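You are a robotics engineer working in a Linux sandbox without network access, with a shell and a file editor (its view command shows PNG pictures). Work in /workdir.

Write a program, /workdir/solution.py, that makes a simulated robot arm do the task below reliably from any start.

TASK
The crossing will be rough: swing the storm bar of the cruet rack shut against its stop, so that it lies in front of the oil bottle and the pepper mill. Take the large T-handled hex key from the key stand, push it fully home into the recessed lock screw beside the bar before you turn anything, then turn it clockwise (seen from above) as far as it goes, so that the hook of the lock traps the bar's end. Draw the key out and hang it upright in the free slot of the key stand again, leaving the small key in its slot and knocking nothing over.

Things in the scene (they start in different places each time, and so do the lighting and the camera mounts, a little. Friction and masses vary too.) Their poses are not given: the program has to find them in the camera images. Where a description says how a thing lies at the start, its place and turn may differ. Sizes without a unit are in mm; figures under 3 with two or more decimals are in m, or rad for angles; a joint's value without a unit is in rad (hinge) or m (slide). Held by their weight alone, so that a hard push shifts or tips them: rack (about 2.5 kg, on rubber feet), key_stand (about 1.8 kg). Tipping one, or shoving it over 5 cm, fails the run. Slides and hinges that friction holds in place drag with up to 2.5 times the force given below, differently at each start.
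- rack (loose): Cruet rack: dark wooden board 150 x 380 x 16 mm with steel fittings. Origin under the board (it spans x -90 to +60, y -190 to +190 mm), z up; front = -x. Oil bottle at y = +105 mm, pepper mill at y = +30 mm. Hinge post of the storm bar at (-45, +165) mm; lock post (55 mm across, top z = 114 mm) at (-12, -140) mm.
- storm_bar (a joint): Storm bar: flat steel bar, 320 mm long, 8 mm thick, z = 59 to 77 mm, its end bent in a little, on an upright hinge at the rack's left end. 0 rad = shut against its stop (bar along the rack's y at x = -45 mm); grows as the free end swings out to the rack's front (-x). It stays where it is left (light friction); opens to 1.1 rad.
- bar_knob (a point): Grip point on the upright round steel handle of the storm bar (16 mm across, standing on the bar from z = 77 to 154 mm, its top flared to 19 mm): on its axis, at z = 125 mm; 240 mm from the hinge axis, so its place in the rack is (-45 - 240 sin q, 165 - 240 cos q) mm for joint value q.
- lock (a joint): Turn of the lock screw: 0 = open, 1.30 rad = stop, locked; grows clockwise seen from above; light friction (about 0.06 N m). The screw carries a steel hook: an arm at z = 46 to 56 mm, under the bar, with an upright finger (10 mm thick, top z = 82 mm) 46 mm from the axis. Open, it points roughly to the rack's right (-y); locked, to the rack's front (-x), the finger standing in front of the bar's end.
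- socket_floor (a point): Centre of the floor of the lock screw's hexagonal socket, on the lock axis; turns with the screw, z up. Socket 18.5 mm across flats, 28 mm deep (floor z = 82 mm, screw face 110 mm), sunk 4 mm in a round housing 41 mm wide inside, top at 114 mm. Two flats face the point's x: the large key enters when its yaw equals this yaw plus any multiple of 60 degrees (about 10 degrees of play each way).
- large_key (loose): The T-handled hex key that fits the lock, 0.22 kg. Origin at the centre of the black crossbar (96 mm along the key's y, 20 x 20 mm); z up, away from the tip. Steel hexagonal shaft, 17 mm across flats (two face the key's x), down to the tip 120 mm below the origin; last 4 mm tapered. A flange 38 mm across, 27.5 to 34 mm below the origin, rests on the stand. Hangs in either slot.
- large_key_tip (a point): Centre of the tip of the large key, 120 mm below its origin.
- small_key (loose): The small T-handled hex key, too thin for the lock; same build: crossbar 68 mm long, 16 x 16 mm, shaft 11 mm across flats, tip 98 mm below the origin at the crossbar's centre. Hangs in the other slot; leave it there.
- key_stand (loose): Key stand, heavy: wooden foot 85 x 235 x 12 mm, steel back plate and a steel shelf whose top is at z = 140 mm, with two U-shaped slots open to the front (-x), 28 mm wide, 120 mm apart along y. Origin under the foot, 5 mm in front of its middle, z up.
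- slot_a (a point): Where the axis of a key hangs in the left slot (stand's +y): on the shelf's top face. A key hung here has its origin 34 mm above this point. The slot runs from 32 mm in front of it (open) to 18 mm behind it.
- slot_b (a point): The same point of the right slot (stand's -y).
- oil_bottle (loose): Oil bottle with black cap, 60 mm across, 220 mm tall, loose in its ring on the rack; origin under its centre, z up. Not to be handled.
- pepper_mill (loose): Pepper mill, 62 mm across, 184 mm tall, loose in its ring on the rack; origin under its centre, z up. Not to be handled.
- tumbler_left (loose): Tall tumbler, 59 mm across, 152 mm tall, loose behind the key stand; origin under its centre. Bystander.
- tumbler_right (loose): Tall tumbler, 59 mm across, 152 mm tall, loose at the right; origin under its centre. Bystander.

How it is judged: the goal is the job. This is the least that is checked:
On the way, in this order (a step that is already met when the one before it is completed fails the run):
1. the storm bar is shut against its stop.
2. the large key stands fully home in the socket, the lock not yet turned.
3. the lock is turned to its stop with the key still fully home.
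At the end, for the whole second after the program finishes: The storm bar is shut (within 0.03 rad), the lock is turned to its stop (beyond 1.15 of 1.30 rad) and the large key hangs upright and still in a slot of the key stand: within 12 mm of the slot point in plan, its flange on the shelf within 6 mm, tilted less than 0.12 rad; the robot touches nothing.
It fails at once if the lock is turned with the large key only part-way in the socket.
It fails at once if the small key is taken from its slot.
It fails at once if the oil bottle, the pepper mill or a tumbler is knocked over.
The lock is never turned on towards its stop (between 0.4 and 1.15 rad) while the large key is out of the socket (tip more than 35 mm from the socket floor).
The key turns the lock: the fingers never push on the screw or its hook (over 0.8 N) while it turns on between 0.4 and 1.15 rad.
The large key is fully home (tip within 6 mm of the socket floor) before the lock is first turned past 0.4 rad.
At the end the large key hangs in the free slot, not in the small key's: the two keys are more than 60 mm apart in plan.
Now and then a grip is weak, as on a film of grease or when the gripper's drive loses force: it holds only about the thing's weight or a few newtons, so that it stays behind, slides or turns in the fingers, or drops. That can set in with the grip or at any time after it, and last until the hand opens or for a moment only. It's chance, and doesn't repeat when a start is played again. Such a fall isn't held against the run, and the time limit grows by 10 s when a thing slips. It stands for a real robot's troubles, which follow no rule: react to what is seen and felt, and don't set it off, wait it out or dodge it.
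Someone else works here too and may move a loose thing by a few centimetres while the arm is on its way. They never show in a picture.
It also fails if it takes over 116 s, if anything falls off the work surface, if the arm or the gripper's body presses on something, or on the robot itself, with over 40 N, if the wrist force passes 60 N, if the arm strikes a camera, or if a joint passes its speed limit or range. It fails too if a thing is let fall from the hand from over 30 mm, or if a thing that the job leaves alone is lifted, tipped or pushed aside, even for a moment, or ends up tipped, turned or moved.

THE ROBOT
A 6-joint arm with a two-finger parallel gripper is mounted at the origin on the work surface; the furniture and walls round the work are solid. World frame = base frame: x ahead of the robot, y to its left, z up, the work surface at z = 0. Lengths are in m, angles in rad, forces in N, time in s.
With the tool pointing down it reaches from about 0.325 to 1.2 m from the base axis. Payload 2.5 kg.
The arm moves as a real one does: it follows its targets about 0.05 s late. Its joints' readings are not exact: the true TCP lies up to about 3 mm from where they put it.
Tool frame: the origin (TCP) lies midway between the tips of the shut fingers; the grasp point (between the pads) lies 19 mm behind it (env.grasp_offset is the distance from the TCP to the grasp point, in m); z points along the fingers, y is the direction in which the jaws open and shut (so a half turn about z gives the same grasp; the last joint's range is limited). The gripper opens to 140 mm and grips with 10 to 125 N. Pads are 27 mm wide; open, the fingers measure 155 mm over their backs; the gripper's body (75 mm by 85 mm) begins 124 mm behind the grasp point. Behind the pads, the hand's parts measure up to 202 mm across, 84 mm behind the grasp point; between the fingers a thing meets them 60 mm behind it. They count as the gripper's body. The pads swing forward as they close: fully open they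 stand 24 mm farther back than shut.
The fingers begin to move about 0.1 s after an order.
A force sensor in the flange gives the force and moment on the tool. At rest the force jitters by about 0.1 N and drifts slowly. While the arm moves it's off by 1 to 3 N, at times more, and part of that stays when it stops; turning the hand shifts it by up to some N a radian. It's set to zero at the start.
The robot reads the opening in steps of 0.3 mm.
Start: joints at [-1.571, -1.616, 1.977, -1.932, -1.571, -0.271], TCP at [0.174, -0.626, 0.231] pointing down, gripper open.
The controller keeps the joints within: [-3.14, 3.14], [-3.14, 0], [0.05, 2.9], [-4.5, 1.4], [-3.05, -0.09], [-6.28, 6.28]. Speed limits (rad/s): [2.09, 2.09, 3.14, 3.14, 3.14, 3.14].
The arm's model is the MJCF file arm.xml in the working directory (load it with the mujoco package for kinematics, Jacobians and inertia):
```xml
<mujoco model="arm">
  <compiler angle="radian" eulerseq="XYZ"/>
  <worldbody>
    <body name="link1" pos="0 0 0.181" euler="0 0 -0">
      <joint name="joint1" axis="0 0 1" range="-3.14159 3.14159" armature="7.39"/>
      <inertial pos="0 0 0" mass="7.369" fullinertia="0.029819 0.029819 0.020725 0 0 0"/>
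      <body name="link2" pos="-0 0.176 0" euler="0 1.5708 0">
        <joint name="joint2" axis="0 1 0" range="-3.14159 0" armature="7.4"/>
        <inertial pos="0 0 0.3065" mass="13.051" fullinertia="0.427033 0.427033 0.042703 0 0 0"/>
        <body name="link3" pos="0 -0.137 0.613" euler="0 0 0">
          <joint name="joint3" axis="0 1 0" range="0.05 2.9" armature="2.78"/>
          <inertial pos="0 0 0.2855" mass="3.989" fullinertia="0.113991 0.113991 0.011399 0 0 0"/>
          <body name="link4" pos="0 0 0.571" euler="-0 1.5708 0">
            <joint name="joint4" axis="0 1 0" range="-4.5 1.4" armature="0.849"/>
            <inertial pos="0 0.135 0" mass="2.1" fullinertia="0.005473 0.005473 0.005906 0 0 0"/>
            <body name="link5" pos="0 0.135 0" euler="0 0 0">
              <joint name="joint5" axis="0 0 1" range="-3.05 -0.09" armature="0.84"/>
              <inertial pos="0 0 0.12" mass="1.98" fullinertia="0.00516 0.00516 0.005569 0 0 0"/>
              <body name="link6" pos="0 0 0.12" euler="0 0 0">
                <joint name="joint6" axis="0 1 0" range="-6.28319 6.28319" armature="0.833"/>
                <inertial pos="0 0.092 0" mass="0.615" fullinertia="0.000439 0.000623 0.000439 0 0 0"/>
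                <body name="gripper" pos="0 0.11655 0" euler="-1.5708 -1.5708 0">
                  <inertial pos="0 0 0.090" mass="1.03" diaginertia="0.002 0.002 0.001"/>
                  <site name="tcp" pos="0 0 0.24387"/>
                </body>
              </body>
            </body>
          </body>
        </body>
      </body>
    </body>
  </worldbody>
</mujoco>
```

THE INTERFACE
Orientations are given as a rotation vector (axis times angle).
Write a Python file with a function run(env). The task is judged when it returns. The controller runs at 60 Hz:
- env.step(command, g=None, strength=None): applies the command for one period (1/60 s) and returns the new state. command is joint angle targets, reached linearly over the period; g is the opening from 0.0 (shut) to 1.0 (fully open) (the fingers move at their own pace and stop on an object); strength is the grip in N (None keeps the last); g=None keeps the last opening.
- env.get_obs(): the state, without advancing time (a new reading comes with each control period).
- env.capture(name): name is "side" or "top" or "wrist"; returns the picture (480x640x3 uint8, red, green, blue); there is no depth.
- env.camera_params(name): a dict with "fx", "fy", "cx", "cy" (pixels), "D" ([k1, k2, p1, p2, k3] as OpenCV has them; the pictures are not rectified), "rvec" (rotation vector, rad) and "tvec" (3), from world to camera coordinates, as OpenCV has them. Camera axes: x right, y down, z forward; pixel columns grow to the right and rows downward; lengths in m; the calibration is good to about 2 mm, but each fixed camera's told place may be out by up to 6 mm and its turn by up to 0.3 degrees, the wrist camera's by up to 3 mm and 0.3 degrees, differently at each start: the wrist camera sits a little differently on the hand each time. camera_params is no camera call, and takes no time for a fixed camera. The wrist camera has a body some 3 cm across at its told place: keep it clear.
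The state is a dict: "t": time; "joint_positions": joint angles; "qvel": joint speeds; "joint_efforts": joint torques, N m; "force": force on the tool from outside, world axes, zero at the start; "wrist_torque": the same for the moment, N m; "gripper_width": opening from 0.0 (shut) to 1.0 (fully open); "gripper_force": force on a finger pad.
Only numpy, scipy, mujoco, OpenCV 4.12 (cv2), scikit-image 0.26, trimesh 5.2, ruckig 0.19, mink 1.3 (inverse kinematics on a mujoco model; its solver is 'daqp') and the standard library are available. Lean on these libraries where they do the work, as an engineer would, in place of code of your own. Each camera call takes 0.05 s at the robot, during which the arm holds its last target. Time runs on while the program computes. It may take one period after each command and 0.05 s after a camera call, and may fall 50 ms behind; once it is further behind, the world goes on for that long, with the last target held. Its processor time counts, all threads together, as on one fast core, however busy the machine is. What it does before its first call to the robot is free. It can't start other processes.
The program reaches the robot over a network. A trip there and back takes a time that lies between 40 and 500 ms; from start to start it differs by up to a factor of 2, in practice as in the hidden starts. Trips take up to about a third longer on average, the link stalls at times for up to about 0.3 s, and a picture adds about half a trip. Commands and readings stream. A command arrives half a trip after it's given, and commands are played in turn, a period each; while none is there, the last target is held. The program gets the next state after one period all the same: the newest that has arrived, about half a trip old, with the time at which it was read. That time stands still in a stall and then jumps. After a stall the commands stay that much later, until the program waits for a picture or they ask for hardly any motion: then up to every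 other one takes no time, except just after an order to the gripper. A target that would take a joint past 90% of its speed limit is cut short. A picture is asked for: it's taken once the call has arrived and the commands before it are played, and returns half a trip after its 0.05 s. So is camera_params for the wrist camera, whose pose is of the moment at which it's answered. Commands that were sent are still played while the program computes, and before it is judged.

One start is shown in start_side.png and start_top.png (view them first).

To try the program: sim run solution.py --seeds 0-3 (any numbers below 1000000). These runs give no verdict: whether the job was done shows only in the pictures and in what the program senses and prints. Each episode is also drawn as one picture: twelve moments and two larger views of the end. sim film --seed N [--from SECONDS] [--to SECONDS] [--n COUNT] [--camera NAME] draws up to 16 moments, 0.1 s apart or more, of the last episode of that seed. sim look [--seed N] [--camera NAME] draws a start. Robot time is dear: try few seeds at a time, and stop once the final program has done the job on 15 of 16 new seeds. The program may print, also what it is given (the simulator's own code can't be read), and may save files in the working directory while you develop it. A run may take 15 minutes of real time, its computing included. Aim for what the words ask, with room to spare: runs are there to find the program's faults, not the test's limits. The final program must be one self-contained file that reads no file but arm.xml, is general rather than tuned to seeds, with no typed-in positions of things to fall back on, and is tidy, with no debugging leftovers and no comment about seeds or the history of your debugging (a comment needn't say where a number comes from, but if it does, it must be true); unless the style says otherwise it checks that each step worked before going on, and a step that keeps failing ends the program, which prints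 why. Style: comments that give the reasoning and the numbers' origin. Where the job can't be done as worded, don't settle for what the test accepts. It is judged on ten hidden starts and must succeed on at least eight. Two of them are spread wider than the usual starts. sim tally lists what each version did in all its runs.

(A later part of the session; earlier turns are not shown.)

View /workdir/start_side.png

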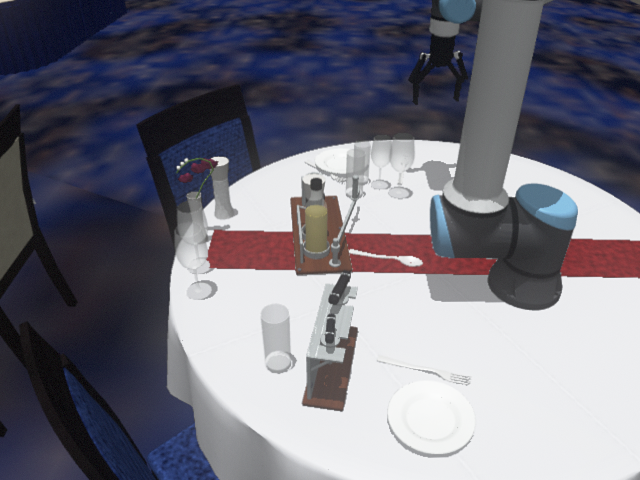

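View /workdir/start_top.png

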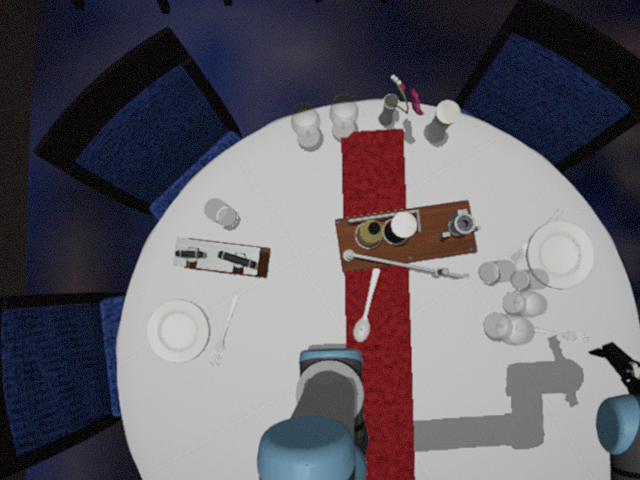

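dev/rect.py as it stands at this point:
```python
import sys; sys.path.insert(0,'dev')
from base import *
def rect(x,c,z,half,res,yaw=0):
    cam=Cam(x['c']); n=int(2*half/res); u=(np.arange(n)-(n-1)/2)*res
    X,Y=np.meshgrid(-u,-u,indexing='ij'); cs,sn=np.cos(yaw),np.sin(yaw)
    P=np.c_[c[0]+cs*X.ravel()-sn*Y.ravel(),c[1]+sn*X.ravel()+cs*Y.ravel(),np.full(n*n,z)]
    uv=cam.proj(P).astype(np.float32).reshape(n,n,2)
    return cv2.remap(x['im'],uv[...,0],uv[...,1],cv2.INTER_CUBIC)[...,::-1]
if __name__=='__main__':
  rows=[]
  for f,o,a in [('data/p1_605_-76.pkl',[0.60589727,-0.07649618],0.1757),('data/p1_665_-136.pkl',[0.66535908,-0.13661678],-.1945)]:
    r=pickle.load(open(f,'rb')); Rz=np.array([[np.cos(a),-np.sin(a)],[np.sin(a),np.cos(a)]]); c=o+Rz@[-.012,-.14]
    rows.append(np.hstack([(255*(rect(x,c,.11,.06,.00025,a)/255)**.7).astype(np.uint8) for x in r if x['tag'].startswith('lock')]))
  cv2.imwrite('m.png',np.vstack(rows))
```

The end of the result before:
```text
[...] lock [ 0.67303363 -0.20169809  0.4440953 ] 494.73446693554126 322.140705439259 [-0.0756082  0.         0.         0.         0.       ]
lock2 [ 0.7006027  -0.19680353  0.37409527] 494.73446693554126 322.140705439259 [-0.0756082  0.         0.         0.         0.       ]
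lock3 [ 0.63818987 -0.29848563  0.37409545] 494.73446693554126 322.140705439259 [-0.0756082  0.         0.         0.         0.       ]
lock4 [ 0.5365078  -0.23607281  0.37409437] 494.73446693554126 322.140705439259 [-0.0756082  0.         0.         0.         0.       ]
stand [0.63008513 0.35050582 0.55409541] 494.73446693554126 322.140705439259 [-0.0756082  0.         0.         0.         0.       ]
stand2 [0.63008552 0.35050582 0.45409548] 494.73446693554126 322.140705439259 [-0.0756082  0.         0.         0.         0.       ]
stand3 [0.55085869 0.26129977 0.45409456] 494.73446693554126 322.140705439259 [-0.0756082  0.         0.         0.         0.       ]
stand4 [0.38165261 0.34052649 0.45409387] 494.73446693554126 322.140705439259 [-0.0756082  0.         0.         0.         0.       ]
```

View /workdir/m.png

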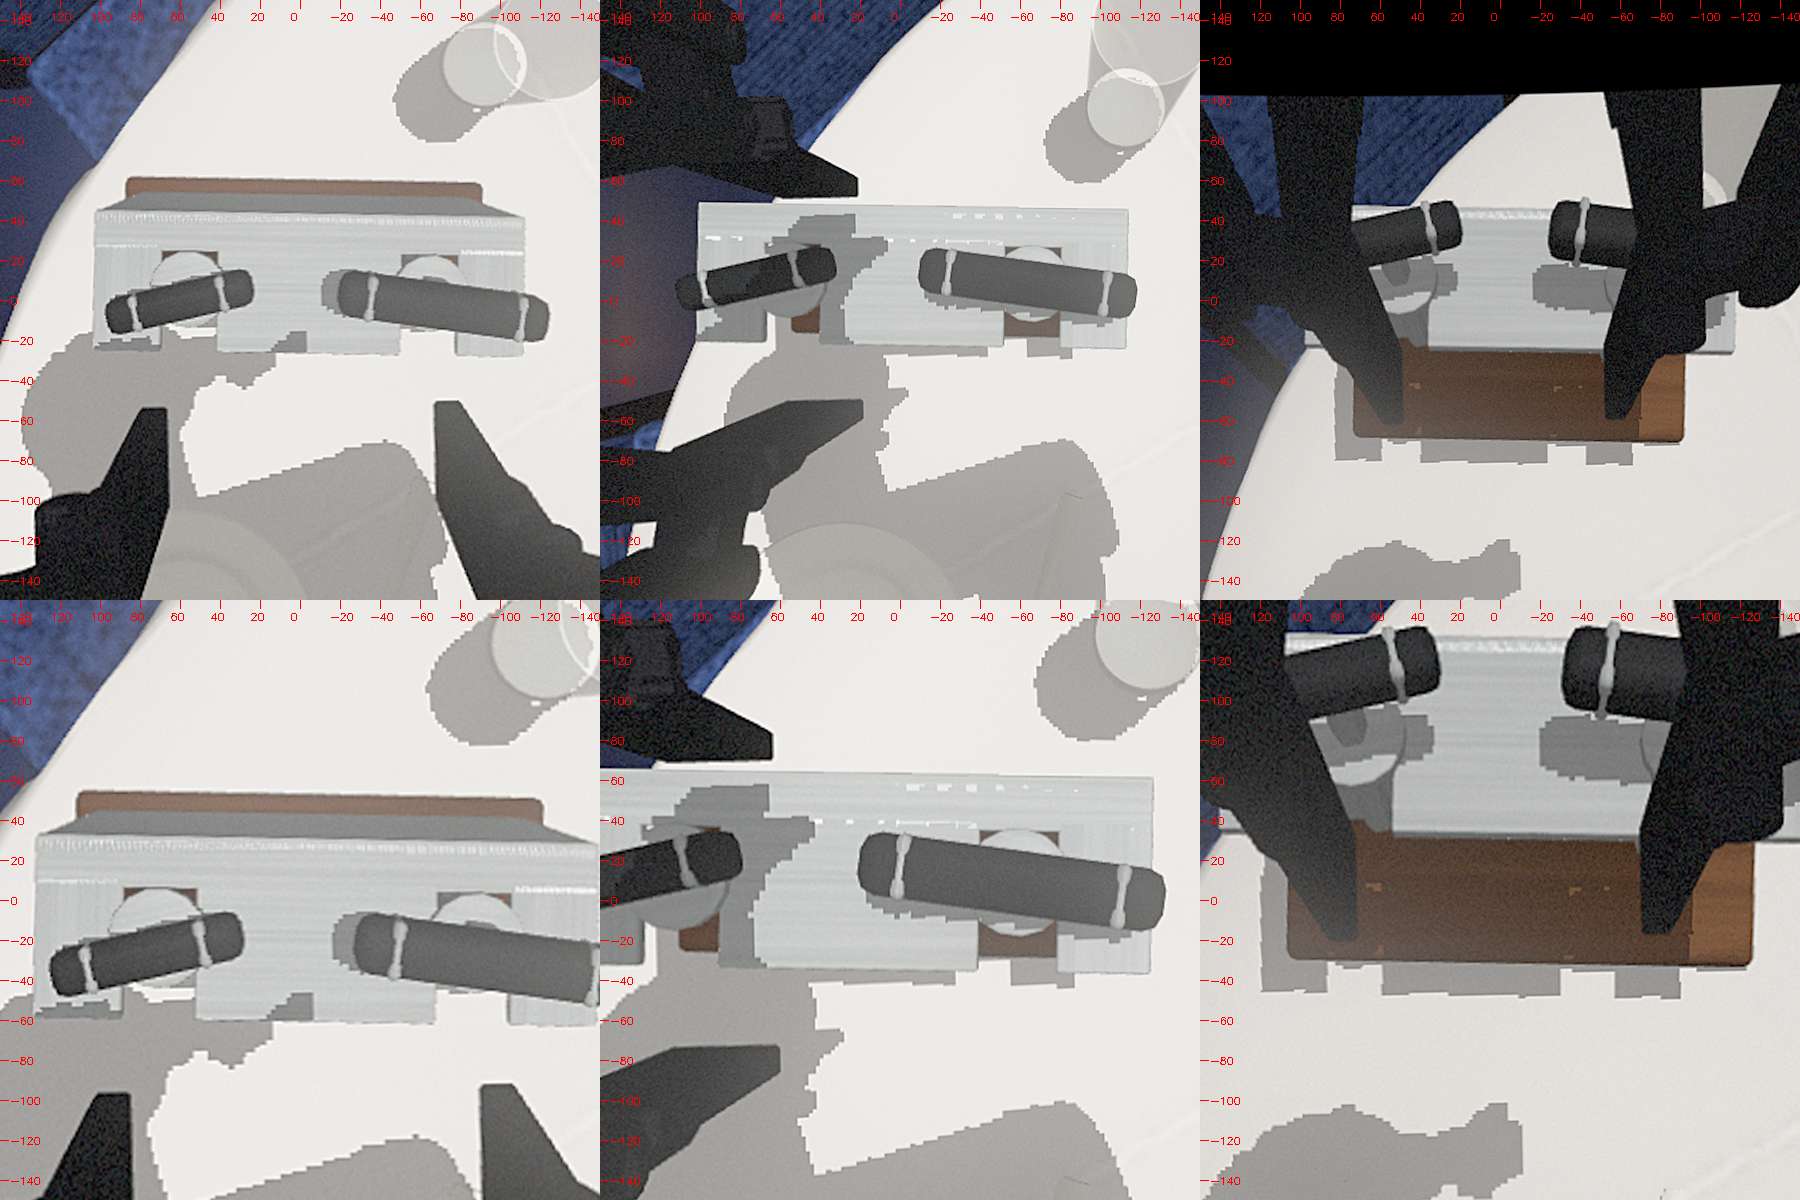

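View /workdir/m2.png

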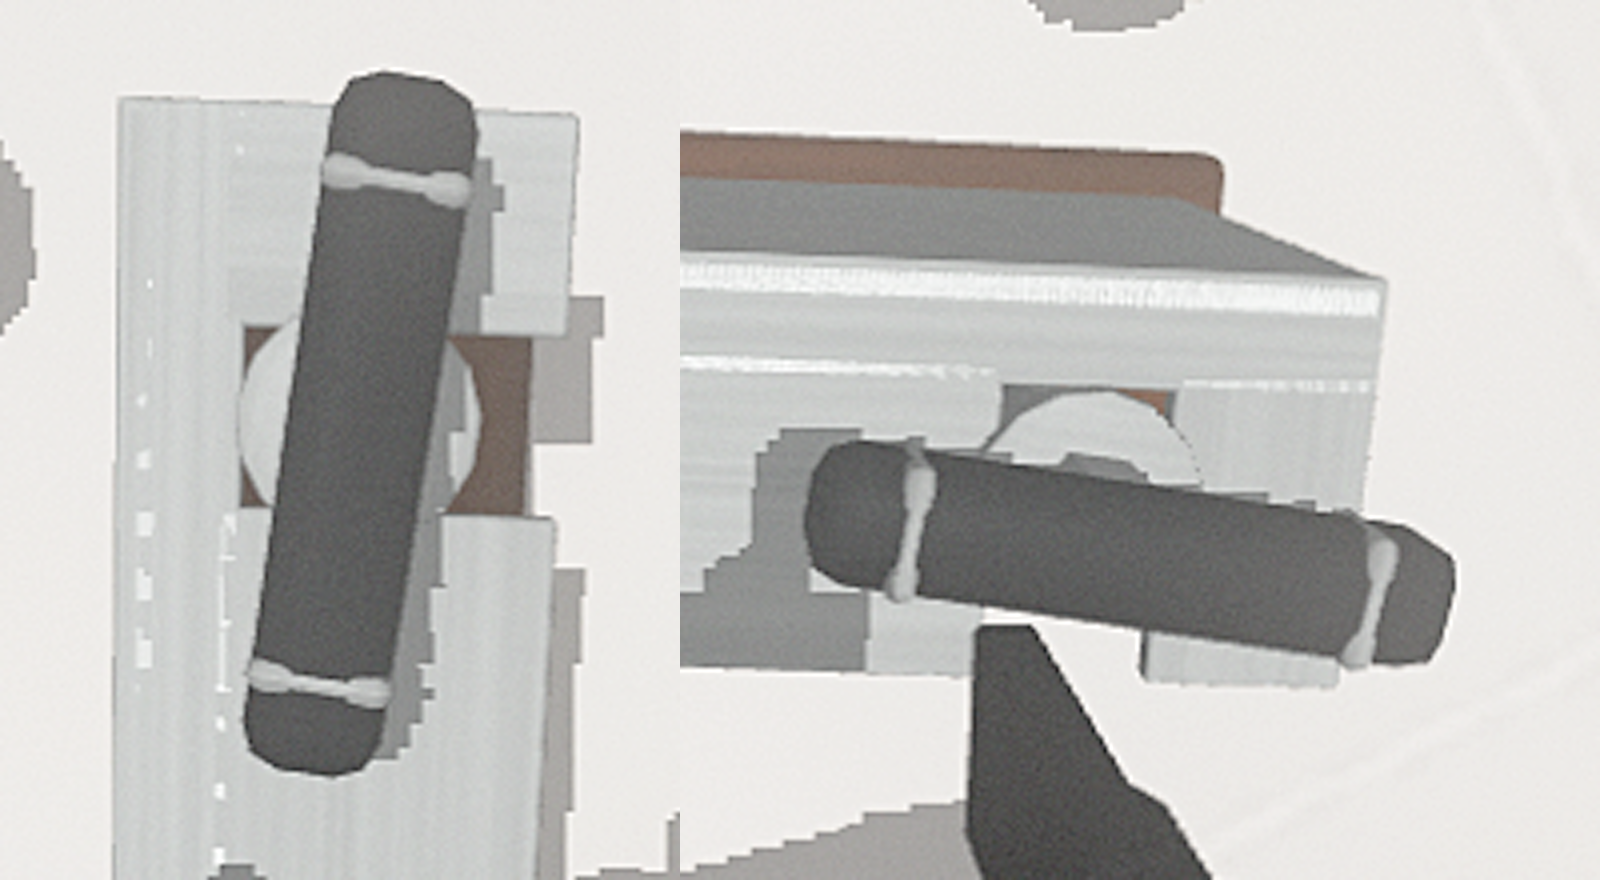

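```bash
cd /workdir; cat > dev/a_vision.py <<'E'
import cv2
import mujoco
import numpy as np
from numpy.lib.stride_tricks import sliding_window_view
from scipy.ndimage import gaussian_filter1d, maximum_filter
from scipy.optimize import least_squares
from scipy.spatial.transform import Rotation

cv2.setNumThreads(1)  # all threads' time is charged, so more of them gain nothing

MM = 1e-3
DT = 1 / 60

# ---- Geometry, from the task's description unless it says "measured" (in wrist pictures).
HINGE = np.array([-45, 165]) * MM      # in the rack's frame
LOCK = np.array([-12, -140]) * MM      # in the rack's frame
KNOB_RADIUS = 240 * MM                 # from the hinge
LOCK_STOP = 1.30
SCREW_FACE_Z, SOCKET_FLOOR_Z = 110 * MM, 82 * MM
SLOT_Y = 60 * MM                       # slots at (0, +-60) in the stand's frame (x measured)
HUNG_Z = 174 * MM                      # origin of a hanging key: shelf 140 + 34
KEY_LENGTH = 120 * MM                  # origin to tip
BAND_Y = 34 * MM                       # the crossbar's two steel bands (measured)


class Failure(Exception):
    """A step did not work; the message says why."""


def turn(angle):
    c, s = np.cos(angle), np.sin(angle)
    return np.array([[c, -s], [s, c]])


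def place(frame, point):
    """World x, y of points given in a planar frame (x, y, yaw)."""
    return frame[:2] + np.asarray(point) @ turn(frame[2]).T


def wrap(angle, period=2 * np.pi):
    return (angle + period / 2) % period - period / 2


# ======================================================================= vision

class View:
    """One picture with its camera, as two channels that a hard shadow hardly changes:
    'light' (log brightness: an edge's step is a ratio) and 'wood' (hue: 1 on the boards)."""

    def __init__(self, rgb, lens, position, axes, last_row=480):
        self.position, self.axes = position, axes
        self.matrix = np.array([[lens["fx"], 0, lens["cx"]], [0, lens["fy"], lens["cy"]], [0, 0, 1]])
        self.distortion = np.asarray(lens["D"], float)
        self.last_row = last_row  # rows below this show the hand
        rgb = rgb.astype(np.float32)
        hue, saturation, _ = cv2.split(cv2.cvtColor(cv2.GaussianBlur(rgb, (0, 0), 0.8), cv2.COLOR_RGB2HSV))
        # Measured: the wood's hue is 15 to 30 degrees, the runner's about 0, the oil's about 55.
        wood = np.clip((15 - np.abs(hue - 25)) / 4, 0, 1) * np.clip((saturation - 0.2) / 0.15, 0, 1)
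        self.channels = {"light": np.log(rgb.mean(axis=2) + 10), "wood": wood}

    def pixels(self, points):
        """Pixel of each world point. OpenCV's lens model, spelt out since projectPoints also
        works out Jacobians and is too slow for whole planes."""
        local = (points - self.position) @ self.axes
        x, y = local[..., 0] / local[..., 2], local[..., 1] / local[..., 2]
        k1, k2, p1, p2, k3 = self.distortion
        r2 = np.minimum(x * x + y * y, 1.5)  # far outside the picture the polynomial folds back
        gain = 1 + r2 * (k1 + r2 * (k2 + r2 * k3))
        u = x * gain + 2 * p1 * x * y + p2 * (r2 + 2 * x * x)
        v = y * gain + 2 * p2 * x * y + p1 * (r2 + 2 * y * y)
        return u * self.matrix[0, 0] + self.matrix[0, 2], v * self.matrix[1, 1] + self.matrix[1, 2]

    def pixel_size(self, point):
        return np.linalg.norm(point - self.position) / self.matrix[0, 0]

    def sample(self, channel, points, blur=0.0):
        """The channel at a 2-D array of world points; NaN where they are out of sight."""
        image = self.channels[channel][:self.last_row]
        if blur > 0.5:
            image = cv2.GaussianBlur(image, (0, 0), blur)
        u, v = self.pixels(points)
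        return cv2.remap(image, u.astype(np.float32), v.astype(np.float32), cv2.INTER_LINEAR,
                         borderMode=cv2.BORDER_CONSTANT, borderValue=np.nan)


class Edges:
    """Points on the level edges of a thing (its own frame, given in mm) with their normals.
    sign: +1 if the channel falls along the normal, -1 if it rises, 0 if it may do either.
    step: the change of the channel that counts as a full edge."""

    def __init__(self, pieces, z, channel, sign, step):
        self.points = np.vstack([piece[0] for piece in pieces]) * MM
        self.normals = np.vstack([piece[1] for piece in pieces])
        self.z, self.channel, self.sign, self.step = z * MM, channel, sign, step

    def strength(self, fall):
        """1 for a full edge. Capped, so that many fair edges outvote a few glaring ones."""
        fall = np.nan_to_num(fall) / self.step
        return np.clip(fall * self.sign if self.sign else np.abs(fall), 0, 1)


def line(a, b, count):
    """A straight edge from a to b; its normal points to the right of that direction."""
    a, b = np.array(a, float), np.array(b, float)
    along = (b - a) / np.linalg.norm(b - a)
    share = (np.arange(count)[:, None] + 0.5) / count
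    return a + (b - a) * share, np.tile([along[1], -along[0]], (count, 1))


def box(x0, x1, y0, y1, count_x, count_y, corner=0):
    """The four sides of a rectangle, normals outward, leaving out its rounded corners."""
    return [line((x0 + corner, y0), (x1 - corner, y0), count_x), line((x1, y0 + corner), (x1, y1 - corner), count_y),
            line((x1 - corner, y1), (x0 + corner, y1), count_x), line((x0, y1 - corner), (x0, y0 + corner), count_y)]


def circle(centre, radius, count):
    angles = np.arange(count) * 2 * np.pi / count
    normals = np.c_[np.cos(angles), np.sin(angles)]
    return np.array(centre) + radius * normals, normals


def crossbar(length, width):
    """A hanging key's black crossbar. Its edges are rounded, so from above its outline lies a
    quarter of its thickness above its middle."""
    return Edges(box(-width / 2, width / 2, -length / 2, length / 2, 4, 12, corner=width / 3),
                 174 + width / 4, "light", -1, 0.7)


BOARD = [Edges(box(-90, 60, -190, 190, 14, 24, corner=6), 16, "wood", 1, 0.7)]
RING = [Edges([circle((0, 0), 20.5, 64)], 114, "light", -1, 0.3)]  # bright housing round the dark screw
LARGE_BAR, SMALL_BAR = crossbar(96, 20), crossbar(68, 16)
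BANDS = Edges([side for y in (-34, 34) for side in box(-4, 4, y - 1.3, y + 1.3, 5, 1)[::2]], 184, "light", 1, 0.5)
# The shelf (measured: x -32 to 38, y +-107.5) and the foot's front edge and ends, seen from the front.
STAND = [Edges([line((38, -107), (38, 107), 20), line((-30, -107.5), (36, -107.5), 8), line((36, 107.5), (-30, 107.5), 8)]
               + [line((-32, y + side), (0, y + side), 3) for y in (-60, 60) for side in (-14, 14)], 140, "light", 0, 0.15),
         Edges([line((-37.5, 112), (-37.5, -112), 20), line((-32, -117.5), (-5, -117.5), 6),
                line((-5, 117.5), (-32, 117.5), 6)], 12, "wood", 1, 0.7)]
# Storm bar in the hinge's frame, shut: its top face, and the top of its knob.
STORM_BAR = [Edges(box(-4, 4, -285, -25, 1, 40)[1::2], 77, "light", 0, 0.3),
             Edges(box(-5, 5, -285, -25, 1, 20)[1::2], 72, "wood", -1, 0.7),
             Edges([circle((0, -240), 9.5, 24)], 153, "light", 0, 0.3)]
# Hook in the lock's frame, pointing along x: the arm's sides (measured: 10 mm wide) and the finger's top.
HOOK = [Edges(box(33, 47, -5.5, 5.5, 8, 1)[::2], 54, "wood", -1, 0.7),
        Edges([circle((46, 0), 5, 16)], 81, "light", 0, 0.3)]


def match(view, model, centre, span, yaws, cell):
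    """Share of the model's edges that the picture shows, for every yaw and every place on a grid
    within `span` of `centre`. Returns scores[yaw, x, y] and the grid's x and y."""
    half = np.ceil(np.broadcast_to(span, 2) / cell).astype(int)
    scores = np.zeros((len(yaws), *(2 * half + 1)), np.float32)
    for edges in model:
        rim = int(np.linalg.norm(edges.points, axis=1).max() / cell) + 3
        x, y = (centre[i] + cell * np.arange(-half[i] - rim, half[i] + rim + 1) for i in (0, 1))
        grid = np.stack(np.broadcast_arrays(x[:, None], y[None, :], edges.z), axis=-1)
        plane = view.sample(edges.channel, grid, blur=0.5 * cell / view.pixel_size(np.r_[centre[:2], edges.z]))
        # Twice the gradient is the change over two cells, which holds most of a blurred step.
        fall_x, fall_y = (sliding_window_view(np.nan_to_num(-2 * g), scores.shape[1:]) for g in np.gradient(plane))
        for score, yaw in zip(scores, yaws):
            i, j = (np.rint(edges.points @ turn(yaw).T / cell).astype(int) + rim).T
            n = (edges.normals @ turn(yaw).T).astype(np.float32)[:, :, None, None]
            score += edges.strength(fall_x[i, j] * n[:, 0] + fall_y[i, j] * n[:, 1]).sum(axis=0)
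    scores /= sum(len(edges.points) for edges in model)
    return scores, *(centre[i] + cell * np.arange(-half[i], half[i] + 1) for i in (0, 1))


def search(view, model, centre, span, yaws, cell):
    """The best frame (x, y, yaw) of `match`, and its score."""
    scores, x, y = match(view, model, centre, span, yaws, cell)
    k, i, j = np.unravel_index(scores.argmax(), scores.shape)
    return np.array([x[i], y[j], yaws[k]]), scores.max()


def across(view, edges, frame, offsets):
    """The channel along each edge point's normal, for the thing at `frame`."""
    points, normals = place(frame, edges.points), edges.normals @ turn(frame[2]).T
    xy = points[:, None] + offsets[:, None] * normals[:, None]
    return view.sample(edges.channel, np.dstack([xy, np.full(xy.shape[:2], edges.z)])), points, normals


def refine(view, model, frame, reach):
    """Fit the frame to a fraction of a pixel: find each edge along its normal, solve by robust least
    squares, narrow the reach and repeat. Each group of edges may also grow or shrink a little, which
    soaks up blur and small errors of size. Returns the frame and the share of edges that agree."""
    pixel = view.pixel_size(np.r_[frame[:2], model[0].z])
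    local = np.vstack([edges.points for edges in model])
    group = np.concatenate([np.full(len(edges.points), k) for k, edges in enumerate(model)])
    start, x = frame, np.zeros(3 + len(model))  # change of the frame and growths, all in mm or mrad
    for distance in (reach, (reach + 3 * pixel) / 2, 3 * pixel):
        offsets = np.arange(-distance, distance, pixel / 3)
        targets, normals, weights = [], [], []
        for edges in model:
            profile, points, normal = across(view, edges, start + x[:3] * MM, offsets)
            fall = np.nan_to_num(-gaussian_filter1d(profile, 2.0, axis=1, order=1)) * 9  # per 3 pixels
            slope = fall * edges.sign if edges.sign else np.abs(fall)
            rows, best = np.arange(len(points)), 1 + slope[:, 1:-1].argmax(axis=1)
            before, peak, after = (slope[rows, best + d] for d in (-1, 0, 1))
            vertex = np.clip((after - before) / np.maximum(4 * peak - 2 * before - 2 * after, 1e-6), -1, 1)
            targets.append(points + (offsets[best] + vertex * pixel / 3)[:, None] * normal)
            normals.append(normal)
            weights.append(edges.strength(fall[rows, best]))
        targets, normals, weights = np.vstack(targets), np.vstack(normals), np.concatenate(weights)

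        def misses(x):
            return ((targets - place(start + x[:3] * MM, local)) * normals).sum(axis=1) / MM - x[3:][group]

        # The weak priors keep growths small, and a round thing's yaw where it was.
        x = least_squares(lambda x: np.r_[weights * misses(x), 1e-3 * x[:3], 0.5 * x[3:]], x, loss="cauchy",
                          f_scale=distance / MM / 6, x_scale="jac", max_nfev=15).x
    return start + x[:3] * MM, np.mean((weights > 0.5) & (np.abs(misses(x)) * MM < 1.5 * pixel))


def swing(view, model, pivot, yaws):
    """For a part that turns about a known pivot: the yaw that fits best, and its score."""
    offsets = np.array([-1.5, 1.5]) * view.pixel_size(np.r_[pivot, model[0].z])
    scores = [np.concatenate([edges.strength(-np.diff(across(view, edges, np.r_[pivot, yaw], offsets)[0])[:, 0])
                              for edges in model]).mean() for yaw in yaws]
    scores = gaussian_filter1d(scores, 1.0)
    return yaws[scores.argmax()], scores.max()


def require(condition, message):
    if not condition:
        raise Failure(message)


def survey_rack(view):
    """The rack anywhere ahead of the robot, in the top camera's picture."""
    frame, score = search(view, BOARD, (0.62, -0.1), (0.3, 0.35), np.arange(-0.8, 0.81, 0.05), 8 * MM)
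    require(score > 0.3, "the rack is not in the top camera's picture")
    return refine(view, BOARD, frame, 14 * MM)[0]


def survey_stand(view):
    """The stand anywhere to the left, from its two black crossbars a slot spacing apart.
    Returns its frame and the large key's slot (y in that frame)."""
    cell, yaws = 4 * MM, np.arange(-0.9, 0.91, 0.15)
    large, x, y = match(view, [LARGE_BAR], (0.55, 0.32), (0.3, 0.3), yaws, cell)
    small = match(view, [SMALL_BAR], (0.55, 0.32), (0.3, 0.3), yaws, cell)[0]
    large, small = large.max(axis=0), maximum_filter(small.max(axis=0), 2)
    best = (0.0, None, None)
    for yaw in np.arange(-0.8, 0.81, 0.03):
        for slot in (SLOT_Y, -SLOT_Y):
            to_small = turn(yaw) @ (0, -2 * slot)
            both = (large + np.roll(small, -np.rint(to_small / cell).astype(int), axis=(0, 1))) / 2
            if both.max() > best[0]:
                i, j = np.unravel_index(both.argmax(), both.shape)
                best = (both.max(), np.r_[(x[i], y[j]) + to_small / 2, yaw], slot)
    require(best[0] > 0.5, "the two keys are not in the top camera's picture")
    return best[1:]


def find_rack(view, guess):
    frame, _ = search(view, BOARD, guess, 70 * MM, guess[2] + np.arange(-0.3, 0.31, 0.025), 4 * MM)
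    frame, score = refine(view, BOARD, frame, 7 * MM)
    require(score > 0.25, "the rack's board is not where it was expected")
    return frame


def find_bar(view, rack):
    """The storm bar's joint value."""
    yaw, score = swing(view, STORM_BAR, place(rack, HINGE), rack[2] - np.arange(-0.05, 1.15, 0.004))
    require(score > 0.25, "the storm bar cannot be made out")
    return rack[2] - yaw


def find_lock(view, rack):
    """The lock's axis (x, y) and its joint value. The hook points to the rack's front when locked."""
    frame, _ = search(view, RING, place(rack, LOCK), 10 * MM, [0.0], 1 * MM)
    frame, score = refine(view, RING, frame, 3 * MM)
    require(score > 0.6, "the lock's housing cannot be made out")
    open_yaw = rack[2] + np.pi + LOCK_STOP
    yaw, score = swing(view, HOOK, frame[:2], open_yaw - np.arange(-0.1, LOCK_STOP + 0.1, 0.01))
    require(score > 0.3, "the lock's hook cannot be made out")
    return frame[:2], open_yaw - yaw


def find_key(view, guess, span):
    """Frame of the large key where it hangs in the stand."""
    frame, _ = search(view, [LARGE_BAR], guess, span, guess[2] + np.arange(-0.8, 0.81, 0.05), 2 * MM)
    frame, _ = refine(view, [LARGE_BAR], frame, 4 * MM)
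    frame, score = refine(view, [LARGE_BAR, BANDS], frame, 2.5 * MM)
    require(score > 0.6, "the large key is not where it was expected")
    return frame


def find_stand(view, guess):
    frame, _ = search(view, STAND, guess, 70 * MM, guess[2] + np.arange(-0.3, 0.31, 0.02), 2.5 * MM)
    frame, score = refine(view, STAND, frame, 4 * MM)
    require(score > 0.4, "the key stand is not where it was expected")
    return frame

E
cat > dev/t1.py <<'E'
import sys,pickle,time; sys.path.insert(0,'dev')
import a_vision as V
from a_vision import *
def mk(x,**k):
    R=Rotation.from_rotvec(x['c']['rvec']).as_matrix(); return View(x['im'],x['c'],-R.T@x['c']['tvec'],R.T,**k)
for fn in ('search','refine','swing'):
    def w(f,fn):
        def g(*a):
            r=f(*a); print('      ',fn,round(float(r[1]),2)); return r
        return g
    setattr(V,fn,w(getattr(V,fn),fn))
np.set_printoptions(precision=4,suppress=True)
def T(n,f,*a):
    t=time.process_time()
    try: r=f(*a)
    except Failure as e: r=e
    print(n,r,'%.2fs'%(time.process_time()-t)); return r
if __name__=='__main__':
  for f in ['data/p1_605_-76.pkl','data/p1_665_-136.pkl']:
    r={x['tag']:x for x in pickle.load(open(f,'rb'))}
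    v=mk(r['top']); rack=T('rack',survey_rack,v); st,slot=T('stand',survey_stand,v); T('bar top',find_bar,v,rack)
    v=mk(r['rack']); rack=T('rack',find_rack,v,rack); T('bar',find_bar,v,rack)
    for k in ('lock','lock2','lock3','lock4'):
        v=mk(r[k]); rk=T(k,find_rack,v,rack); T(k,find_lock,v,rk)
    for k in ('stand','stand2','stand3','stand4'):
        v=mk(r[k]); T(k,find_key,v,np.r_[place(st,(0,slot)),st[2]],.06); T(k,find_stand,v,st)
E
OMP_NUM_THREADS=1 python dev/t1.py | awk '/^       /{printf "%s",$0;next}{print "  => "$0}' | sed 's/  */ /g'
```

```text
 search 0.7 refine 0.82 => rack [ 0.6085 -0.0743 0.18 ] 0.06s
 => stand (array([ 0.549 , 0.3479, -0.05 ]), -0.06) 0.11s
 swing 0.73 => bar top 0.4620000000000005 0.06s
 search 0.72 refine 0.78 => rack [ 0.6111 -0.081 0.1712] 0.02s
 swing 0.66 => bar 0.4660000000000005 0.06s
 search 0.68 refine 0.7 => lock [ 0.6126 -0.0816 0.1707] 0.02s
 search 0.96 refine 1.0 swing 0.53 => lock (array([ 0.6235, -0.2224]), np.float64(0.04999999999999982)) 0.03s
 search 0.62 refine 0.64 => lock2 [ 0.613 -0.0816 0.1714] 0.02s
 search 0.96 refine 0.89 swing 0.37 => lock2 (array([ 0.6242, -0.2222]), np.float64(0.1200000000000001)) 0.03s
 search 0.42 refine 0.46 => lock3 [ 0.6163 -0.0836 0.1713] 0.02s
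 search 0.93 refine 1.0 swing 0.56 => lock3 (array([ 0.6273, -0.2231]), np.float64(0.019999999999999574)) 0.03s
 search 0.53 refine 0.5 => lock4 [ 0.6143 -0.087 0.1719] 0.02s
 search 0.96 refine 1.0 swing 0.54 => lock4 (array([ 0.6267, -0.2269]), np.float64(0.04999999999999982)) 0.03s
 search 0.9 refine 1.0 refine 0.98 => stand [ 0.5496 0.28 -0.1562] 0.03s
 search 0.54 refine 0.54 => stand [ 0.5509 0.3406 -0.0363] 0.04s
 search 0.87 refine 0.94 refine 0.94 => stand2 [ 0.5501 0.2797 -0.1563] 0.03s
 search 0.54 refine 0.51 => stand2 [ 0.5513 0.3404 -0.0366] 0.04s
 search 0.87 refine 1.0 refine 1.0 => stand3 [ 0.5528 0.2786 -0.1547] 0.03s
 search 0.56 refine 0.53 => stand3 [ 0.5551 0.3386 -0.0351] 0.04s
 search 0.47 refine 0.47 refine 0.62 => stand4 [0.5194 0.2547 0.404 ] 0.04s
 search 0.65 refine 0.75 => stand4 [ 0.5513 0.3342 -0.0435] 0.04s
 search 0.69 refine 0.72 => rack [ 0.6675 -0.134 -0.1962] 0.06s
 => stand (array([ 0.4621, 0.2172, -0.2 ]), 0.06) 0.06s
 swing 0.81 => bar top 0.3620000000000003 0.06s
 search 0.77 refine 0.78 => rack [ 0.6641 -0.1348 -0.2029] 0.02s
 swing 0.68 => bar 0.3660000000000004 0.06s
 search 0.68 refine 0.68 => lock [ 0.6648 -0.1362 -0.2021] 0.02s
 search 0.99 refine 1.0 swing 0.42 => lock (array([ 0.6245, -0.2714]), np.float64(0.1200000000000001)) 0.03s
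 search 0.61 refine 0.62 => lock2 [ 0.6652 -0.1364 -0.2014] 0.02s
 search 0.95 refine 0.84 swing 0.32 => lock2 (array([ 0.6237, -0.2714]), np.float64(0.05999999999999961)) 0.03s
 search 0.43 refine 0.43 => lock3 [ 0.6664 -0.137 -0.2015] 0.02s
 search 0.95 refine 1.0 swing 0.39 => lock3 (array([ 0.6257, -0.2699]), np.float64(0.1299999999999999)) 0.03s
 search 0.51 refine 0.51 => lock4 [ 0.6661 -0.138 -0.2017] 0.02s
 search 0.98 refine 0.97 swing 0.43 => lock4 (array([ 0.6262, -0.2719]), np.float64(0.08000000000000007)) 0.03s
 search 1.0 refine 0.88 refine 0.96 => stand [ 0.4698 0.2745 -0.2405] 0.03s
 search 0.54 refine 0.49 => stand [ 0.4688 0.2162 -0.2023] 0.05s
 search 0.92 refine 0.78 refine 0.75 => stand2 [ 0.4663 0.258 -0.2415] 0.03s
 search 0.52 refine 0.36 => stand2 the key stand is not where it was expected 0.04s
 search 1.0 refine 1.0 refine 1.0 => stand3 [ 0.471 0.2758 -0.2398] 0.03s
 search 0.41 refine 0.34 => stand3 the key stand is not where it was expected 0.05s
 search 0.6 refine 0.31 refine 0.85 => stand4 [ 0.4729 0.2738 -0.2373] 0.04s
 search 0.87 refine 0.81 => stand4 [ 0.4573 0.215 -0.2015] 0.04s
```

```bash
cd /workdir; cat > dev/b_arm.py <<'E'

# ======================================================================= arm

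def pose(xy, z, yaw, pitch=0.0):
    """A hand pose: TCP x, y, z, the yaw of the tool's x, and a lean about the jaws' axis."""
    return np.array([xy[0], xy[1], z, yaw, pitch])


def axes_of(hand):
    return Rotation.from_euler("ZY", hand[3:]).as_matrix() * (1, -1, -1)


def raised(hand, height):
    return hand + (0, 0, height, 0, 0)


class Arm:
    """Cartesian moves, touch moves and pictures over the slow link."""

    def __init__(self, env):
        self.env = env
        self.model = mujoco.MjModel.from_xml_path("arm.xml")
        self.data = mujoco.MjData(self.model)
        self.state = env.get_obs()
        self.joints = np.array(self.state["joint_positions"])
        position, axes = self.forward(self.joints)
        self.hand = np.r_[position, np.arctan2(axes[1, 0], axes[0, 0]), 0.0]  # as commanded
        self.opening, self.strength = 1.0, None
        # The wrist camera's told mount never changes, so one call serves the whole run.
        self.lens = env.camera_params("wrist")
        camera_position, camera_axes = self.camera_pose(self.lens)
        self.mount, self.mount_axes = axes.T @ (camera_position - position), axes.T @ camera_axes

    @staticmethod
    def camera_pose(params):
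        axes = Rotation.from_rotvec(np.array(params["rvec"])).as_matrix().T
        return -axes @ params["tvec"], axes

    def forward(self, joints):
        self.data.qpos[:] = joints
        mujoco.mj_kinematics(self.model, self.data)
        return self.data.site_xpos[0].copy(), self.data.site_xmat[0].reshape(3, 3).copy()

    def inverse(self, hand, joints):
        """Newton steps from nearby joints: they stay on the same branch and take well under a period."""
        goal, jacobian = axes_of(hand), np.zeros((6, 6))
        for _ in range(12):
            position, axes = self.forward(joints)
            error = np.r_[hand[:3] - position, Rotation.from_matrix(goal @ axes.T).as_rotvec()]
            if np.abs(error).max() < 1e-5:
                low, high = self.model.jnt_range.T
                require(np.all((joints > low + 0.03) & (joints < high - 0.03)), "a joint would leave its range")
                return joints
            mujoco.mj_comPos(self.model, self.data)
            mujoco.mj_jacSite(self.model, self.data, jacobian[:3], jacobian[3:], 0)
            joints = joints + np.linalg.solve(jacobian, error)
        raise Failure("a pose is out of reach")

    def send(self, hand):
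        self.joints, self.hand = self.inverse(hand, self.joints), np.array(hand)
        self.state = self.env.step(self.joints, self.opening, self.strength)

    def hold(self, periods):
        for _ in range(periods):
            self.state = self.env.step(self.joints, self.opening, self.strength)

    def reported(self):
        """The hand pose of the newest reading (for a hand that points down)."""
        position, axes = self.forward(self.state["joint_positions"])
        return np.r_[position, self.hand[3] + wrap(np.arctan2(axes[1, 0], axes[0, 0]) - self.hand[3]), self.hand[4]]

    def load(self):
        return np.r_[self.state["force"], self.state["wrist_torque"]]

    def width(self):
        return self.state["gripper_width"] * 140 * MM

    def settle(self):
        """Wait until all commands are played and the arm rests; return the mean force and moment.
        The wrist camera's parameters are only answered after the commands before them."""
        self.hold(6)
        self.env.camera_params("wrist")
        loads = []
        for _ in range(5):
            self.hold(1)
            loads.append(self.load())
        return np.mean(loads, axis=0)

    def move(self, *goals, speed=0.45, spin=2.0, acceleration=1.2, stop=None):
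        """Minimum-jerk legs through the goals, each begun before the last has ended, which rounds the
        corners. Returns False if `stop` ended the move early."""
        start, legs, end = self.hand, [], 0.0
        for before, goal in zip((start, *goals), goals):
            distance, angle = np.linalg.norm((goal - before)[:3]), np.linalg.norm((goal - before)[3:])
            # Peak speed and acceleration of a minimum-jerk leg: 1.875 d/T and 5.77 d/T^2.
            duration = max(1.875 * max(distance / speed, angle / spin),
                           np.sqrt(5.77 * max(distance / acceleration, angle / 8)), 0.15)
            begin = end - 0.4 * min(duration, legs[-1][1]) if legs else 0.0
            legs.append((begin, duration, goal - before))
            end = begin + duration
        for t in DT * np.arange(1, np.ceil(end / DT) + 1):
            hand = start.copy()
            for begin, duration, change in legs:
                s = min(max((t - begin) / duration, 0.0), 1.0)
                hand += change * s ** 3 * (10 - 15 * s + 6 * s * s)
            self.send(hand)
            if stop and stop():
                return False
        return True

    def probe(self, goal, speed, leash, felt):
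        """Creep straight to `goal` until felt() holds; return whether it did. The command never leads
        the newest reading by more than `leash`, so however late the link is, that bounds how far the
        hand pushes on past a contact. Afterwards the hand returns to where the contact was read."""
        start = self.hand
        length = np.linalg.norm(goal - start)
        direction, sent, count = (goal - start) / length, 0.0, 0
        for _ in range(round(15 / DT)):
            reached = (self.reported() - start) @ direction
            count = count + 1 if felt() else 0
            if count >= 2:
                self.move(start + direction * reached)
                return True
            if reached > length - 0.1 * leash:
                return False
            sent = max(sent, min(sent + speed * DT, reached + leash, length))
            self.send(start + direction * sent)
        raise Failure("the arm does not follow its commands")

    def set_jaws(self, width, strength=None):
        self.opening, self.strength = width / (140 * MM), strength

    def wait_for_jaws(self):
        """Until the fingers have stopped; they start about 0.1 s after the order."""
        self.hold(8)
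        self.settle()
        widths = []
        while len(widths) < 8 or np.ptp(widths[-8:]) > 0.4 * MM and len(widths) < 120:
            self.hold(1)
            widths.append(self.width())

    def look(self, last_row=480):
        self.hold(8)  # the arm follows 0.05 s late
        rgb = self.env.capture("wrist")
        self.state = self.env.get_obs()
        axes = axes_of(self.hand)
        return View(rgb, self.lens, self.hand[:3] + axes @ self.mount, axes @ self.mount_axes, last_row)

    def look_fixed(self, name):
        params = self.env.camera_params(name)
        return View(self.env.capture(name), params, *self.camera_pose(params))

    def camera_over(self, xy, z, yaw):
        """The hand pose (TCP at height z) that puts the wrist camera straight above xy. From there
        an error of height does not shift what is measured."""
        return pose(xy - (axes_of(pose(xy, z, yaw)) @ self.mount)[:2], z, yaw)

E
cat > dev/c_task0.py <<'E'
def run(env):
    a=Arm(env); P=lambda *x:print('%.1f'%a.state['t'],*x); np.set_printoptions(precision=4,suppress=True)
    v=a.look_fixed('top'); rack=survey_rack(v); q=find_bar(v,rack); stand,slot=survey_stand(v); P(rack,q,stand,slot)
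    def behind(q,gap,z): 
        f=np.r_[place(rack,HINGE),rack[2]-q]; return pose(place(f,(30*MM-9.5*MM-gap,-KNOB_RADIUS)),z,f[2]-np.pi/2)
    a.set_jaws(.06,10)
    h=behind(q,.02,.215); a.move(raised(a.hand,.08),raised(h,.095),h)
    MARK('bar'); v=a.look(); rack=find_rack(v,rack); q=find_bar(v,rack); P(rack,q)
    a.move(behind(q,.015,.17),behind(q,.015,.125))
    q0=q+.015/.24; n=int(60*2.2); MARK('push')
    for i in range(1,n+1):
        s=i/n; s=s**3*(10-15*s+6*s*s); a.send(behind(q0+(.035-q0)*s,0,.125))
    b=a.settle(); h0=a.hand; n_=np.r_[np.cos(rack[2]),np.sin(rack[2])]; MARK('probe')
    hit=a.probe(behind(-.04,0,.125),.008,.0015,lambda:-(a.load()-b)[:2]@n_>3); P('stop',hit,np.linalg.norm((a.hand-h0)[:2]),a.settle()-b)
    L=place(rack,LOCK); Z=.271
    h=a.hand+np.r_[-.012*n_,0,0,0]; a.move(h,raised(h,.1),a.camera_over(L,Z,rack[2]-np.pi/2))
    MARK('lockA'); v=a.look(); rack=find_rack(v,rack); P(rack,'bar',find_bar(v,rack)); LA,qa=find_lock(v,rack); ya=a.hand[3]; P(LA,qa)
    a.move(a.camera_over(LA,Z,rack[2]+np.pi/2))
    MARK('lockB'); v=a.look(); rack=find_rack(v,rack); LB,qb=find_lock(v,rack); P(rack,LB,qb)
    e=axes_of(a.hand).T@np.r_[(LB-LA)/2,0]; a.mount-=e; P('mount err',e); L=(LA+LB)/2; rack[:2]+=L-place(rack,LOCK)
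    a.move(raised(a.hand,.06),a.camera_over(place(stand,(-.14,0)),.33,stand[2]+np.pi/2))
    MARK('stand'); v=a.look(); stand=find_stand(v,stand); key=find_key(v,np.r_[place(stand,(0,slot)),stand[2]],.02); P(stand,key)
    a.move(a.camera_over(key[:2],.33,key[2]+np.pi/2))
    MARK('key'); v=a.look(); key=find_key(v,key,.06); P(key,'in stand',turn(-stand[2])@(key[:2]-stand[:2]))
    g=pose(key,HUNG_Z-.019,key[2]+np.pi/2); a.move(raised(g,.05))
    MARK('pre'); v=a.look(); P(find_key(v,key,.06))
    a.move(g); b=a.settle(); MARK('grip'); a.set_jaws(0,40); a.wait_for_jaws(); P('grip',a.width(),a.state['gripper_force'],a.settle()-b)
    MARK('held0'); a.look()
    u=raised(g,.008); a.move(u); MARK('held1'); a.look(); P('lift',a.settle()-b)
    o=u+np.r_[turn(stand[2])@(-.08,0),0,0,0]; yaw=rack[2]-(qa+qb)/2+np.pi/6
    h=a.camera_over(L,Z,yaw); MARK('carry')
    a.move(o,pose(place(rack,(-.16,.15)),.18,(yaw+g[3])/2),pose(place(rack,(-.16,-.05)),Z,yaw),h)
    MARK('lockC'); v=a.look(275); rack=find_rack(v,rack); L,qc=find_lock(v,rack); P(rack,L,qc,a.width())
    tip=lambda z:pose(L,z+.101,yaw)
    a.move(tip(.16),tip(.114)); MARK('held2'); a.look(); b=a.settle(); MARK('enter')
    f=lambda lim:lambda:np.linalg.norm((a.load()-b)[:3])>lim
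    hit=a.probe(tip(.102),.008,.0015,f(4)); P('enter',hit,a.hand[2]-.101,a.settle()-b)
    if hit: return
    hit=a.probe(tip(.086),.02,.004,f(5)); P('mid',hit,a.hand[2]-.101,a.settle()-b)
    hit=a.probe(tip(.078),.006,.001,f(4)); P('floor',hit,a.hand[2]-.101,a.settle()-b)
    a.move(raised(a.hand,.0007)); b=a.settle(); MARK('turn')
    y0=a.hand[3]; a.move(a.hand-[0,0,0,LOCK_STOP-qc,0],spin=.9); P('turned',a.settle()-b); MARK('stop'); b2=a.settle()
    hit=a.probe(a.hand-[0,0,0,.4,0],.2,.04,lambda:(a.load()-b2)[5]>.3); P('stop',hit,y0-a.hand[3],a.settle()-b)
    a.move(a.hand+[0,0,0,.15,0]); P('back',a.settle()-b); MARK('out')
    a.move(raised(a.hand,.035),speed=.05); h=a.camera_over(L,Z,a.hand[3]); a.move(pose(L,Z,a.hand[3]),h)
    MARK('lockD'); v=a.look(275); rack=find_rack(v,rack); P(rack,find_lock(v,rack),find_bar(v,rack))
    a.move(pose(place(rack,(-.16,-.05)),Z,0),pose(place(rack,(-.16,.15)),Z,.5),a.camera_over(place(stand,(-.12,-.04)),.3,stand[2]+np.pi/2))
    MARK('standB'); v=a.look(275); P(find_stand(v,stand))
    a.move(o+np.r_[turn(stand[2])@(-.02,0),0,0,0],o); a.move(u,speed=.1); b=a.settle(); MARK('hang')
    hit=a.probe(raised(g,-.003),.008,.0015,lambda:(a.load()-b)[2]>2); P('hang',hit,a.hand[2]-g[2],a.settle()-b)
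    a.set_jaws(.06); a.wait_for_jaws(); a.move(raised(g,.06),a.camera_over(key[:2],.33,key[2]+np.pi/2)); MARK('end'); P(find_key(a.look(),key,.03))
E
cat > dev/z_rec.py <<'E'

import pickle, time as _time, traceback
_REC=dict(pics=[],log=[],marks=[]); _run=run; _tag=['start']
def MARK(s): _tag[0]=s; _REC['marks'].append((len(_REC['log']),s))
_vi=View.__init__
def _init(self,rgb,lens,position,axes,*a,**k):
    import sys
    f=sys._getframe(2); _REC['pics'].append(dict(tag=_tag[0],fn=f.f_code.co_name,im=rgb,lens=lens,position=position,axes=axes,a=a,k=k,i=len(_REC['log']),t=_REC['log'][-1][0] if _REC['log'] else 0)); _vi(self,rgb,lens,position,axes,*a,**k)
View.__init__=_init
class _Env:
    def __init__(s,e): s.e=e; s.grasp_offset=e.grasp_offset
    def __getattr__(s,n): return getattr(s.e,n)
    def step(s,q,g=None,strength=None):
        o=s.e.step(q,g,strength); _REC['log'].append(np.r_[o['t'],q,o['joint_positions'],o['force'],o['wrist_torque'],o['gripper_width'],o['gripper_force']]); return o
def run(env):
    try: _run(_Env(env))
    except Exception: traceback.print_exc(); print(traceback.format_exc()[-700:])
    n='data/r_%d.pkl'%(int(_time.time()*10)%10**7); pickle.dump(_REC,open(n,'wb')); print(n)
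E
cat dev/a_vision.py dev/b_arm.py dev/c_task0.py dev/z_rec.py > dev/try.py; sim run dev/try.py --seeds 0-2
```

```text
seed 0: ran (36.05 s, 0.51 s of it while the program computed)
  peaks (forces smoothed over 0.04 s; joint_speed as a share of its limit): {'wrist_N': 12.01, 'joint_speed': 0.68}
  printed:
    0.0 [ 0.6675 -0.1339 -0.1965] 0.36200000000000043 [ 0.4621  0.2172 -0.2   ] 0.06
    4.1 [ 0.6659 -0.1363 -0.2022] 0.36600000000000044
    13.8 stop True 0.008838058420370427 [-3.2329 -0.3991  2.3774 -0.1046  1.0635  0.0204]
    15.4 [ 0.6665 -0.1358 -0.2025] bar 0.0020000000000000573
    15.4 [ 0.6259 -0.2704] 0.16000000000000014
    18.9 [ 0.6651 -0.1387 -0.2039] [ 0.6252 -0.2731] 0.14999999999999947
    18.9 mount err [-0.0014 -0.      0.    ]
    22.2 [ 0.4571  0.2163 -0.2032] [ 0.4693  0.2741 -0.2425]
    23.5 [ 0.4706  0.2742 -0.2438] in stand [0.0015 0.0595]
    24.8 [ 0.4707  0.2737 -0.2438]
    26.6 grip 0.018534999999999996 40.703192353248596 [ 0.2594  0.4051  1.7112  0.0506 -0.1221  0.0077]
    27.9 lift [-0.1337  0.293  -2.4959  0.009   0.0022  0.0007]
    31.2 [ 0.6658 -0.1364 -0.2024] [ 0.6258 -0.2716] 0.16000000000000014 0.018534999999999996
    34.6 enter True 0.1066542453445084 [-2.704  -1.4049  1.6288 -0.5374  1.2888 -0.0078]
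    data/r_2245776.pkl
seed 1: ran (66.98 s, 0.57 s of it while the program computed)
  peaks (forces smoothed over 0.04 s; joint_speed as a share of its limit): {'wrist_N': 15.39, 'joint_speed': 0.71}
  printed:
    0.0 [ 0.6084 -0.0743  0.1793] 0.4580000000000004 [ 0.549   0.3479 -0.05  ] -0.06
    4.4 [ 0.6149 -0.0843  0.1714] 0.46200000000000047
    15.8 stop True 0.007562280328528644 [-2.9163 -0.8892  1.8122 -0.3071  1.0156  0.0078]
    17.5 [ 0.6159 -0.0827  0.1712] bar 0.0020000000000000573
    17.5 [ 0.6273 -0.223 ] 0.03000000000000025
    21.2 [ 0.6117 -0.0858  0.1703] [ 0.6233 -0.2258] 0.03000000000000025
    21.2 mount err [-0.001  -0.0022  0.    ]
    24.7 [ 0.5516  0.3369 -0.0383] [ 0.5484  0.277  -0.1555]
    26.2 [ 0.5504  0.2776 -0.1566] in stand [ 0.0011 -0.0593]
    27.6 [ 0.5503  0.277  -0.1561]
    29.8 grip 0.018534999999999996 40.905473828315735 [ 0.2434  0.4338  1.4032  0.0314 -0.0932 -0.0003]
    31.6 lift [ 0.2186  0.3353 -3.3532 -0.0093  0.0026 -0.0031]
    34.8 [ 0.6137 -0.0841  0.1708] [ 0.6255 -0.2246] 0.03000000000000025 0.018534999999999996
    39.7 enter False 0.10200000000000001 [ 0.2459  0.0227  0.266  -0.0019 -0.0009 -0.0037]
    41.6 mid False 0.086 [ 0.1911  0.0808  0.3673  0.0047 -0.0014  0.0011]
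    43.4 floor True 0.08249292415734596 [ 0.0507  0.0043  2.6295 -0.0604 -0.0664 -0.0003]
    47.1 turned [ 2.1863 -3.5872 -0.2367  0.021  -0.2571  0.0734]
    51.5 stop False 1.67 [ 1.6605 -4.5404  0.102  -0.0348 -0.2861  0.2503]
    52.3 back [ 1.7925 -4.5083  0.2536  0.0158 -0.2288 -0.0335]
    55.1 [ 0.6144 -0.0841  0.1693] (array([ 0.6257, -0.2246]), np.float64(1.2699999999999991)) 0.0020000000000000295
    57.8 [ 0.5524  0.337  -0.0429]
    63.1 hang True 0.00024903296803568953 [ 0.7705  0.0257  2.4833  0.0173 -0.0281 -0.0068]
    65.6 [ 0.5501  0.2777 -0.1567]
    data/r_2246236.pkl
seed 2: ran (62.89 s, 0.68 s of it while the program computed)
  peaks (forces smoothed over 0.04 s; joint_speed as a share of its limit): {'wrist_N': 17.15, 'joint_speed': 0.68}
  printed:
    0.0 [ 0.6276 -0.0748 -0.1671] 0.5340000000000005 [0.5436 0.3    0.04  ] -0.06
    4.3 [ 0.6215 -0.0767 -0.1756] 0.5180000000000005
    16.7 stop True 0.011402277840008626 [-2.7657 -0.3964  2.4427 -0.1488  1.1288  0.0214]
    18.3 [ 0.6227 -0.077  -0.1772] bar -0.0019999999999999463
    18.3 [ 0.5864 -0.2122] 0.04999999999999982
    21.9 [ 0.6252 -0.0806 -0.1769] [ 0.5884 -0.2159] 0.05999999999999961
    21.9 mount err [-0.0017  0.0013  0.    ]
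    25.0 [0.5376 0.2952 0.0676] [ 0.5406  0.2347 -0.0882]
    26.3 [ 0.5427  0.2358 -0.0894] in stand [ 0.0011 -0.0596]
    27.7 [ 0.5418  0.2356 -0.0903]
    29.6 grip 0.018534999999999996 40.712302923202515 [ 0.2193 -0.0673  1.4403  0.0318 -0.1112 -0.0042]
    31.0 lift [-0.3543  0.0036 -2.8749  0.0071  0.0191  0.0004]
    33.9 [ 0.6245 -0.0787 -0.177 ] [ 0.5877 -0.2139] 0.04999999999999982 0.018534999999999996
    38.1 enter False 0.10200000000000001 [ 0.0832  0.0115  0.4918 -0.0095 -0.0025  0.0062]
    39.6 mid False 0.086 [-0.2738 -0.1617  0.1909 -0.0054 -0.0049 -0.0007]
    41.0 floor True 0.08238968944343009 [-0.3019  0.0231  2.8925 -0.0431  0.0067  0.0024]
    44.5 turned [ 0.861  -2.1782 -0.1424 -0.384  -0.0847  0.1385]
    48.0 stop False 1.6500000000000001 [ 0.6218 -2.6125  0.0139 -0.419  -0.0788  0.3719]
    48.7 back [ 0.6205 -2.4379  0.4631 -0.3747 -0.0467  0.033 ]
    51.4 [ 0.6242 -0.0788 -0.1763] (array([ 0.5877, -0.2142]), np.float64(1.2699999999999991)) -0.0019999999999999463
    54.4 [0.5374 0.2945 0.0657]
    59.2 hang True 0.00017960510206557756 [ 0.6449  0.2344  2.4134  0.0201 -0.044   0.0059]
    61.5 [ 0.5425  0.236  -0.0894]
    data/r_2246190.pkl
seed 0 drawn, picture: /workdir/pics/film_6_0.png
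seed 1 drawn, picture: /workdir/pics/film_6_1.png
seed 2 drawn, picture: /workdir/pics/film_6_2.png
3 run
```

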